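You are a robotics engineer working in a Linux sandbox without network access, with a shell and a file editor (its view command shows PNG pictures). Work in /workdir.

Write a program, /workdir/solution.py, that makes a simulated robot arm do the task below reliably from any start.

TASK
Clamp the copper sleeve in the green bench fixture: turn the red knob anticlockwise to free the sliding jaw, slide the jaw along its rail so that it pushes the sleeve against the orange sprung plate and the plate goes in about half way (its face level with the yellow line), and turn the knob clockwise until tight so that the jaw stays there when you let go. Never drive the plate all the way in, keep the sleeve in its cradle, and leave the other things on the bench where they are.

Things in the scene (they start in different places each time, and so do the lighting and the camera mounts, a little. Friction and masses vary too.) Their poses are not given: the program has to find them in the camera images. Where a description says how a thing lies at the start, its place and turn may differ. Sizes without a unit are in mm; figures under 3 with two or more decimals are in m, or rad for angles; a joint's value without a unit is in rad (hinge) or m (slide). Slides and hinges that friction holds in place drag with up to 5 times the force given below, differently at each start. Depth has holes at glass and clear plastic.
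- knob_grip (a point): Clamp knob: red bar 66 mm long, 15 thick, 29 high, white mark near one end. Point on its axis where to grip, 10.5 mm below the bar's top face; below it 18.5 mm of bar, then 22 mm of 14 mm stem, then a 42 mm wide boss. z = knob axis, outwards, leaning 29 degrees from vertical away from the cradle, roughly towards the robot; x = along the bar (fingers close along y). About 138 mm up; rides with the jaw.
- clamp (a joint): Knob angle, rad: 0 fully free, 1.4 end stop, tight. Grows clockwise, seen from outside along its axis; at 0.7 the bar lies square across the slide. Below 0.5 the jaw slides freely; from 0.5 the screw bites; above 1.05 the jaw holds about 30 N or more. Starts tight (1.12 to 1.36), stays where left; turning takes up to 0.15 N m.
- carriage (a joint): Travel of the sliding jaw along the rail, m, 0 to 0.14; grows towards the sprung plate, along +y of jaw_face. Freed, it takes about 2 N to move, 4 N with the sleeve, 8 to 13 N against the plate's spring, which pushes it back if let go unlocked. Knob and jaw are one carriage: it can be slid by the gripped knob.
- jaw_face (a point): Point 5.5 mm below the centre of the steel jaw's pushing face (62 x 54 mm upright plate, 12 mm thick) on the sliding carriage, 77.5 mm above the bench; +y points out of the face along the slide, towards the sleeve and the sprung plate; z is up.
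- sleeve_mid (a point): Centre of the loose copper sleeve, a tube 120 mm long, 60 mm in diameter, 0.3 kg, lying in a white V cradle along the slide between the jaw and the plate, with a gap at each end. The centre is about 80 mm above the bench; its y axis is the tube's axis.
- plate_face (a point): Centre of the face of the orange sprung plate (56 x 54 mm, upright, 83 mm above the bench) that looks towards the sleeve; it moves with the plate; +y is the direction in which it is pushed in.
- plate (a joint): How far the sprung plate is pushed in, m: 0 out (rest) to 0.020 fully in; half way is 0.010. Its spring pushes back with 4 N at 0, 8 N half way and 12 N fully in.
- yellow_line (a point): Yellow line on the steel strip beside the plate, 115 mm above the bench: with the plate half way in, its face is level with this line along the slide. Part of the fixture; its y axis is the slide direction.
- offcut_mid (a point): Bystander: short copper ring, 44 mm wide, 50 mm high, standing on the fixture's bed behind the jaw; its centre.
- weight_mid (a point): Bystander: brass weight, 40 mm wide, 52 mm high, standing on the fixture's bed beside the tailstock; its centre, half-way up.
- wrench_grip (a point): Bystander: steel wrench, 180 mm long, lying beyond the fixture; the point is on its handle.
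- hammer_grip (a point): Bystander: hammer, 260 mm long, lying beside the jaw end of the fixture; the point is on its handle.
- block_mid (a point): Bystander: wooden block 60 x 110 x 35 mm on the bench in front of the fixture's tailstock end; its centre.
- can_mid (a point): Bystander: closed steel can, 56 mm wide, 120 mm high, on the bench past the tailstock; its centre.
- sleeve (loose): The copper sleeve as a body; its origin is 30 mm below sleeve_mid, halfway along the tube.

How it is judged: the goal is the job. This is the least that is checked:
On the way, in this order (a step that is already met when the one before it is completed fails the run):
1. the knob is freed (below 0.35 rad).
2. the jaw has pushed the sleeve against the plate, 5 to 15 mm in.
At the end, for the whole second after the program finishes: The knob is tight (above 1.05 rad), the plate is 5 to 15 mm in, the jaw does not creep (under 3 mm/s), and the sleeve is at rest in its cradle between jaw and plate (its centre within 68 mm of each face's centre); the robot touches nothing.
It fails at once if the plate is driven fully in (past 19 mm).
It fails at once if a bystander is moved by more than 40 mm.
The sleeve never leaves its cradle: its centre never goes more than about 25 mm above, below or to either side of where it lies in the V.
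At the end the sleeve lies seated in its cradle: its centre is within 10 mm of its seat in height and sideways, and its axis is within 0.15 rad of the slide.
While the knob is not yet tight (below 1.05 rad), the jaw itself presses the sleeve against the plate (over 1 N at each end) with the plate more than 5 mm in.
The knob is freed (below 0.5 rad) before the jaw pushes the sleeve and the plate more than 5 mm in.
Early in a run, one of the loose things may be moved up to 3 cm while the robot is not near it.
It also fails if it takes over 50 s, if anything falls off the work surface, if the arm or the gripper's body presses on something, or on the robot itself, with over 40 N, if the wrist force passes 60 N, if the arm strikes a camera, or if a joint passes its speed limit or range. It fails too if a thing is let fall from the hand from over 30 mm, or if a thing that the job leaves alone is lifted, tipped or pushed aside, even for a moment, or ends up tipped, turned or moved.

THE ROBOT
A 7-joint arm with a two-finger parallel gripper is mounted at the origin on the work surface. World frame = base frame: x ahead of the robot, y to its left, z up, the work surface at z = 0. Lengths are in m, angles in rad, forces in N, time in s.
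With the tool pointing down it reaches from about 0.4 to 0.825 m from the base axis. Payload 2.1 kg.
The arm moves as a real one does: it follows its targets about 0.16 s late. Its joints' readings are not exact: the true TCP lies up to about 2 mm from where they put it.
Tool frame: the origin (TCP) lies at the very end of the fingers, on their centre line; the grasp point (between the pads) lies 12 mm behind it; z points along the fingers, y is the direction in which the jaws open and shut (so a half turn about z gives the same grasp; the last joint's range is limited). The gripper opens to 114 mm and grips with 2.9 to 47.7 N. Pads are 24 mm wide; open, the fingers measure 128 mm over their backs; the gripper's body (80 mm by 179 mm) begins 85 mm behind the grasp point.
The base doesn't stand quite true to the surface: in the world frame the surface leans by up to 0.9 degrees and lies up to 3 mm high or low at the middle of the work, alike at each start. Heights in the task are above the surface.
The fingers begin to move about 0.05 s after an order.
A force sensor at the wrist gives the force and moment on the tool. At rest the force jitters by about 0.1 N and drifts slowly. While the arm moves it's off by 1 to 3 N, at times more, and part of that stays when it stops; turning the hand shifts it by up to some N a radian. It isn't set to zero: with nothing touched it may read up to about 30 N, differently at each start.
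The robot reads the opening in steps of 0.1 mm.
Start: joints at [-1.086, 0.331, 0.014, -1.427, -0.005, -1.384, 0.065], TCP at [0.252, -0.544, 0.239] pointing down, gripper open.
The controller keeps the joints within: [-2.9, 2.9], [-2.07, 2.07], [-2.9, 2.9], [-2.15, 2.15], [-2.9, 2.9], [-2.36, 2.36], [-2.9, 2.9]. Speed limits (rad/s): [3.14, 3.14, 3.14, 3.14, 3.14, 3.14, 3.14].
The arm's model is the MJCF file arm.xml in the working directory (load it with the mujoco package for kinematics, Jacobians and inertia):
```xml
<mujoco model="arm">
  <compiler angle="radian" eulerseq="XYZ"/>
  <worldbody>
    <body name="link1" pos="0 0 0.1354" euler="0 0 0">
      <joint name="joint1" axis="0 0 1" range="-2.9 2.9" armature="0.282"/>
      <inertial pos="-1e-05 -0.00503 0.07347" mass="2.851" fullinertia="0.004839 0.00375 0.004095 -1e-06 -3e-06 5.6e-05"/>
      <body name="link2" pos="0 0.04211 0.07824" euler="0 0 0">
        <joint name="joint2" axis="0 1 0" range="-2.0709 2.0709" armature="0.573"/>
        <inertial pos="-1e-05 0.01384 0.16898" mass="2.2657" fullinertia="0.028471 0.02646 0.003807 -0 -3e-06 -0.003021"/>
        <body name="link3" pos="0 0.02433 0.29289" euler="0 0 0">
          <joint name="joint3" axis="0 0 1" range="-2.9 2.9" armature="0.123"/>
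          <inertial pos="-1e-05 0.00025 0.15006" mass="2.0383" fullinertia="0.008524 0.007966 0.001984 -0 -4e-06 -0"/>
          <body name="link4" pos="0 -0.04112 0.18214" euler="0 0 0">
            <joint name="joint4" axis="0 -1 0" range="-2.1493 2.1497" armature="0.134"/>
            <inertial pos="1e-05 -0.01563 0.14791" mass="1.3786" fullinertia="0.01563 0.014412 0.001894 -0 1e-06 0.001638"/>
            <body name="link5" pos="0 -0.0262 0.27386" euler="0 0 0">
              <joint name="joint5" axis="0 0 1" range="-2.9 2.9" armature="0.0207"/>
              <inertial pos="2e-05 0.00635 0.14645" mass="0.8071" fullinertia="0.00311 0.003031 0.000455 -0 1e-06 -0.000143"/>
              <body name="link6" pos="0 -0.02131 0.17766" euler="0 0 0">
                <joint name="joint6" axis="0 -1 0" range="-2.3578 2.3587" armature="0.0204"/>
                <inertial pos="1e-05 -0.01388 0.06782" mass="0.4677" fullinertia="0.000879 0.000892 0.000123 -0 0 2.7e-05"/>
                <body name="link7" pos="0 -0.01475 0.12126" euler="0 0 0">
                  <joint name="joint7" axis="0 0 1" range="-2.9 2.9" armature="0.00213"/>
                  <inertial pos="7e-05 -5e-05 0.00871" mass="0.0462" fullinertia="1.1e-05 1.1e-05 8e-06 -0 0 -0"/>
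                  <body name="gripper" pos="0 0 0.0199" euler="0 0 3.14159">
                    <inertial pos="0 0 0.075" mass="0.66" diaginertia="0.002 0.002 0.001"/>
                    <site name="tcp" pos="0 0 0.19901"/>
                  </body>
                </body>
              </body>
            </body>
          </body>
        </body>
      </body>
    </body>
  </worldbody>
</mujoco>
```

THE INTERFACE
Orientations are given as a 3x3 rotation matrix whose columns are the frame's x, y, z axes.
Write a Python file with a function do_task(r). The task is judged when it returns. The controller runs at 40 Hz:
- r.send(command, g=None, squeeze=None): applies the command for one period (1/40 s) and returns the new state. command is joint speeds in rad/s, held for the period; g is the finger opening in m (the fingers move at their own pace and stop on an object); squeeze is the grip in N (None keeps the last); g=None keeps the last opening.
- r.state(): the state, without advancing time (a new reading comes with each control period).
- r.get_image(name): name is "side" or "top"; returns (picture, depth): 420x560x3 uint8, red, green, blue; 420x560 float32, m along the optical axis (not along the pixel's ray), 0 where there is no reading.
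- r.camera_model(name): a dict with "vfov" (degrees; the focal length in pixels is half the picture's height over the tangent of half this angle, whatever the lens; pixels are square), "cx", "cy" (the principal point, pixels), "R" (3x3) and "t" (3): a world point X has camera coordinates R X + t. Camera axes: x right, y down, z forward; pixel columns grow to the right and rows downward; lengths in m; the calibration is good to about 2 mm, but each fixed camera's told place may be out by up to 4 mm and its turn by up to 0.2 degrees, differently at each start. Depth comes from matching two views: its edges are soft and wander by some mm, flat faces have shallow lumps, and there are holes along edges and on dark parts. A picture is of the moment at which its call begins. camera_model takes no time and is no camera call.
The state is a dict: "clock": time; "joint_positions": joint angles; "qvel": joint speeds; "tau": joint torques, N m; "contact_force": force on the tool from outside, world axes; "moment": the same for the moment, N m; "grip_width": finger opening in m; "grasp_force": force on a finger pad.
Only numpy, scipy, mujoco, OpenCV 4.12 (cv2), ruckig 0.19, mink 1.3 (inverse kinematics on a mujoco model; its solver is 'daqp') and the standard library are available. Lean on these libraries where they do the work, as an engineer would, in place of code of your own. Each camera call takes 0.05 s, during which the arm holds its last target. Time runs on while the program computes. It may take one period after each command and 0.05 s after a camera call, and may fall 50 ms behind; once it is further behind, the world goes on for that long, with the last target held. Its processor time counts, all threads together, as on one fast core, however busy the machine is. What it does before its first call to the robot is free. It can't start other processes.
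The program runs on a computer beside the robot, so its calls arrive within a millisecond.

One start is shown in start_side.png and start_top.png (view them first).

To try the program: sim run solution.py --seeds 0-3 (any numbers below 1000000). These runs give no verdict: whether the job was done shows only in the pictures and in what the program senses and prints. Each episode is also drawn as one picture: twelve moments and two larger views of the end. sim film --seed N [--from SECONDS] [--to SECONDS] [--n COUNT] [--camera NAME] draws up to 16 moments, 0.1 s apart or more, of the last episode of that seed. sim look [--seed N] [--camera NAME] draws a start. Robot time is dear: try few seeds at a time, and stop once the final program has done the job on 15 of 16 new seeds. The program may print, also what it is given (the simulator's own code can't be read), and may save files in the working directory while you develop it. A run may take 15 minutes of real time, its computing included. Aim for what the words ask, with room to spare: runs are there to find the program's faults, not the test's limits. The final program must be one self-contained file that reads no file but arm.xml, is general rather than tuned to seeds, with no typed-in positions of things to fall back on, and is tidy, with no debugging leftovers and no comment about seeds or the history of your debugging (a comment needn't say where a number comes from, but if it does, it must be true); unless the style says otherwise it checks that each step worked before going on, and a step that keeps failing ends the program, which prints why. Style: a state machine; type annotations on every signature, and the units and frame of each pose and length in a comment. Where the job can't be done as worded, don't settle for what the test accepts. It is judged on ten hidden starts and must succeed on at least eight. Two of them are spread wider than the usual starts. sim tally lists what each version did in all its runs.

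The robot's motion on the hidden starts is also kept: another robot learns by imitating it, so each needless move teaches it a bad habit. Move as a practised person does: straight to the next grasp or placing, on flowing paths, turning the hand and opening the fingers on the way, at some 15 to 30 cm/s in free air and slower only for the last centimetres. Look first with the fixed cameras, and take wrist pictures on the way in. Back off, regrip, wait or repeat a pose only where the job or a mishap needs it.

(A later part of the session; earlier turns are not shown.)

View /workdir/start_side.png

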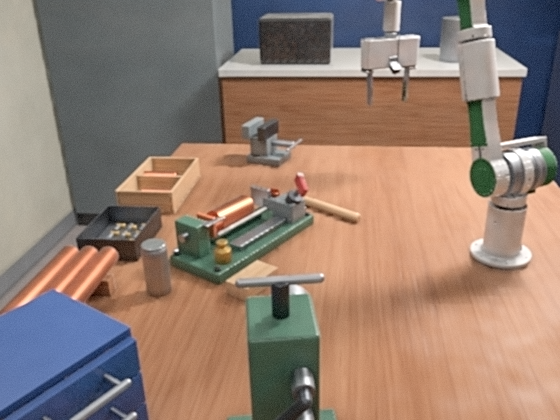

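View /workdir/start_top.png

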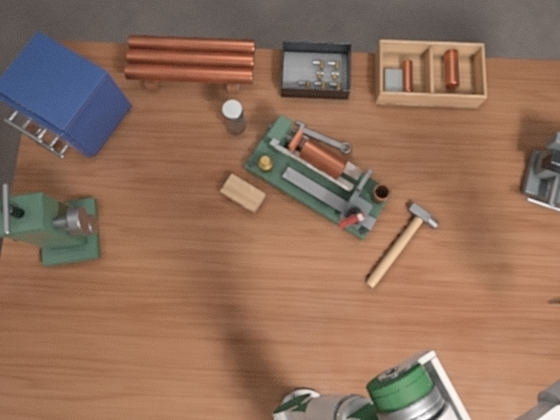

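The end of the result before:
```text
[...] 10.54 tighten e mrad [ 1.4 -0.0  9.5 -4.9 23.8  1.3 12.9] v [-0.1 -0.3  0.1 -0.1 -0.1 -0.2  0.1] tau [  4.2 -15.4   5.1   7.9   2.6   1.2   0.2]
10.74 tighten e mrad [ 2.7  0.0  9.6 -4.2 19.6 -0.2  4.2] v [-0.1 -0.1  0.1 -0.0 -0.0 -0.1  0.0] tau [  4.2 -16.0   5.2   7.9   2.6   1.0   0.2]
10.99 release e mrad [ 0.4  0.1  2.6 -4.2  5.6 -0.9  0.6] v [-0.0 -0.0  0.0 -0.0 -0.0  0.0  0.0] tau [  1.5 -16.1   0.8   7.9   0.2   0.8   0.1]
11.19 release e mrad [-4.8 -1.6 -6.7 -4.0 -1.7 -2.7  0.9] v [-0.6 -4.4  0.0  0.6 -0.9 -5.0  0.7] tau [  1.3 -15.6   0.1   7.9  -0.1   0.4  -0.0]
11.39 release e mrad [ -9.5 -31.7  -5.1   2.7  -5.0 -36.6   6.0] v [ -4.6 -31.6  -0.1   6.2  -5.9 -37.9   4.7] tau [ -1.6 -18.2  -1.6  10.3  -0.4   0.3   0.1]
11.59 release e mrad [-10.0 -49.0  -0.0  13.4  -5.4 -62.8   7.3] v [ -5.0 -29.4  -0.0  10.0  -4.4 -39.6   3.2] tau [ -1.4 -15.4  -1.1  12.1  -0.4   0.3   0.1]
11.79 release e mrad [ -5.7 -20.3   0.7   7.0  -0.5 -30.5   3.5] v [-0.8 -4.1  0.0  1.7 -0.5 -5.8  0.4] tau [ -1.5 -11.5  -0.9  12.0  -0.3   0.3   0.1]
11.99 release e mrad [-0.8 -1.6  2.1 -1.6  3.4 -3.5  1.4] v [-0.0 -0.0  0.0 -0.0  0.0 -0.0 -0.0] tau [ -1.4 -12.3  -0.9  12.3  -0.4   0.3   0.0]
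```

```bash
cd /workdir; cat > z.py <<'E'
import numpy as np
def do_task(r):
    np.set_printoptions(precision=4,suppress=True)
    for i in range(3): r.get_image('top'); print(r.state()['joint_positions'])
    r.send(np.zeros(7))
    for i in range(8): r.get_image('top'); print(r.state()['joint_positions'])
E
sim run z.py --seeds 0
```

```text
seed 0: ran (1.87 s)
  peaks (forces smoothed over 0.04 s; joint_speed as a share of its limit): {'wrist_N': 0.25, 'joint_speed': 0.01}
  printed:
    [-1.0843  0.3306  0.0174 -1.4315  0.0002 -1.3836  0.0663]
    [-1.0846  0.3306  0.0173 -1.4315 -0.0001 -1.3837  0.0663]
    [-1.0846  0.3306  0.0173 -1.4315 -0.     -1.3836  0.0663]
    [-1.0843  0.3306  0.0174 -1.4315  0.0001 -1.3836  0.0663]
    [-1.0845  0.3306  0.0173 -1.4315 -0.0001 -1.3836  0.0663]
    [-1.0843  0.3306  0.0174 -1.4315 -0.     -1.3836  0.0663]
    [-1.0844  0.3306  0.0174 -1.4315 -0.     -1.3836  0.0663]
    [-1.0844  0.3306  0.0173 -1.4315 -0.0001 -1.3837  0.0664]
    [-1.0843  0.3306  0.0174 -1.4315  0.0001 -1.3837  0.0664]
    [-1.0844  0.3306  0.0173 -1.4315 -0.0001 -1.3837  0.0664]
    [-1.0844  0.3306  0.0174 -1.4315  0.     -1.3837  0.0664]
seed 0 drawn, picture: /workdir/pics/film_14_0.png
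1 run
```

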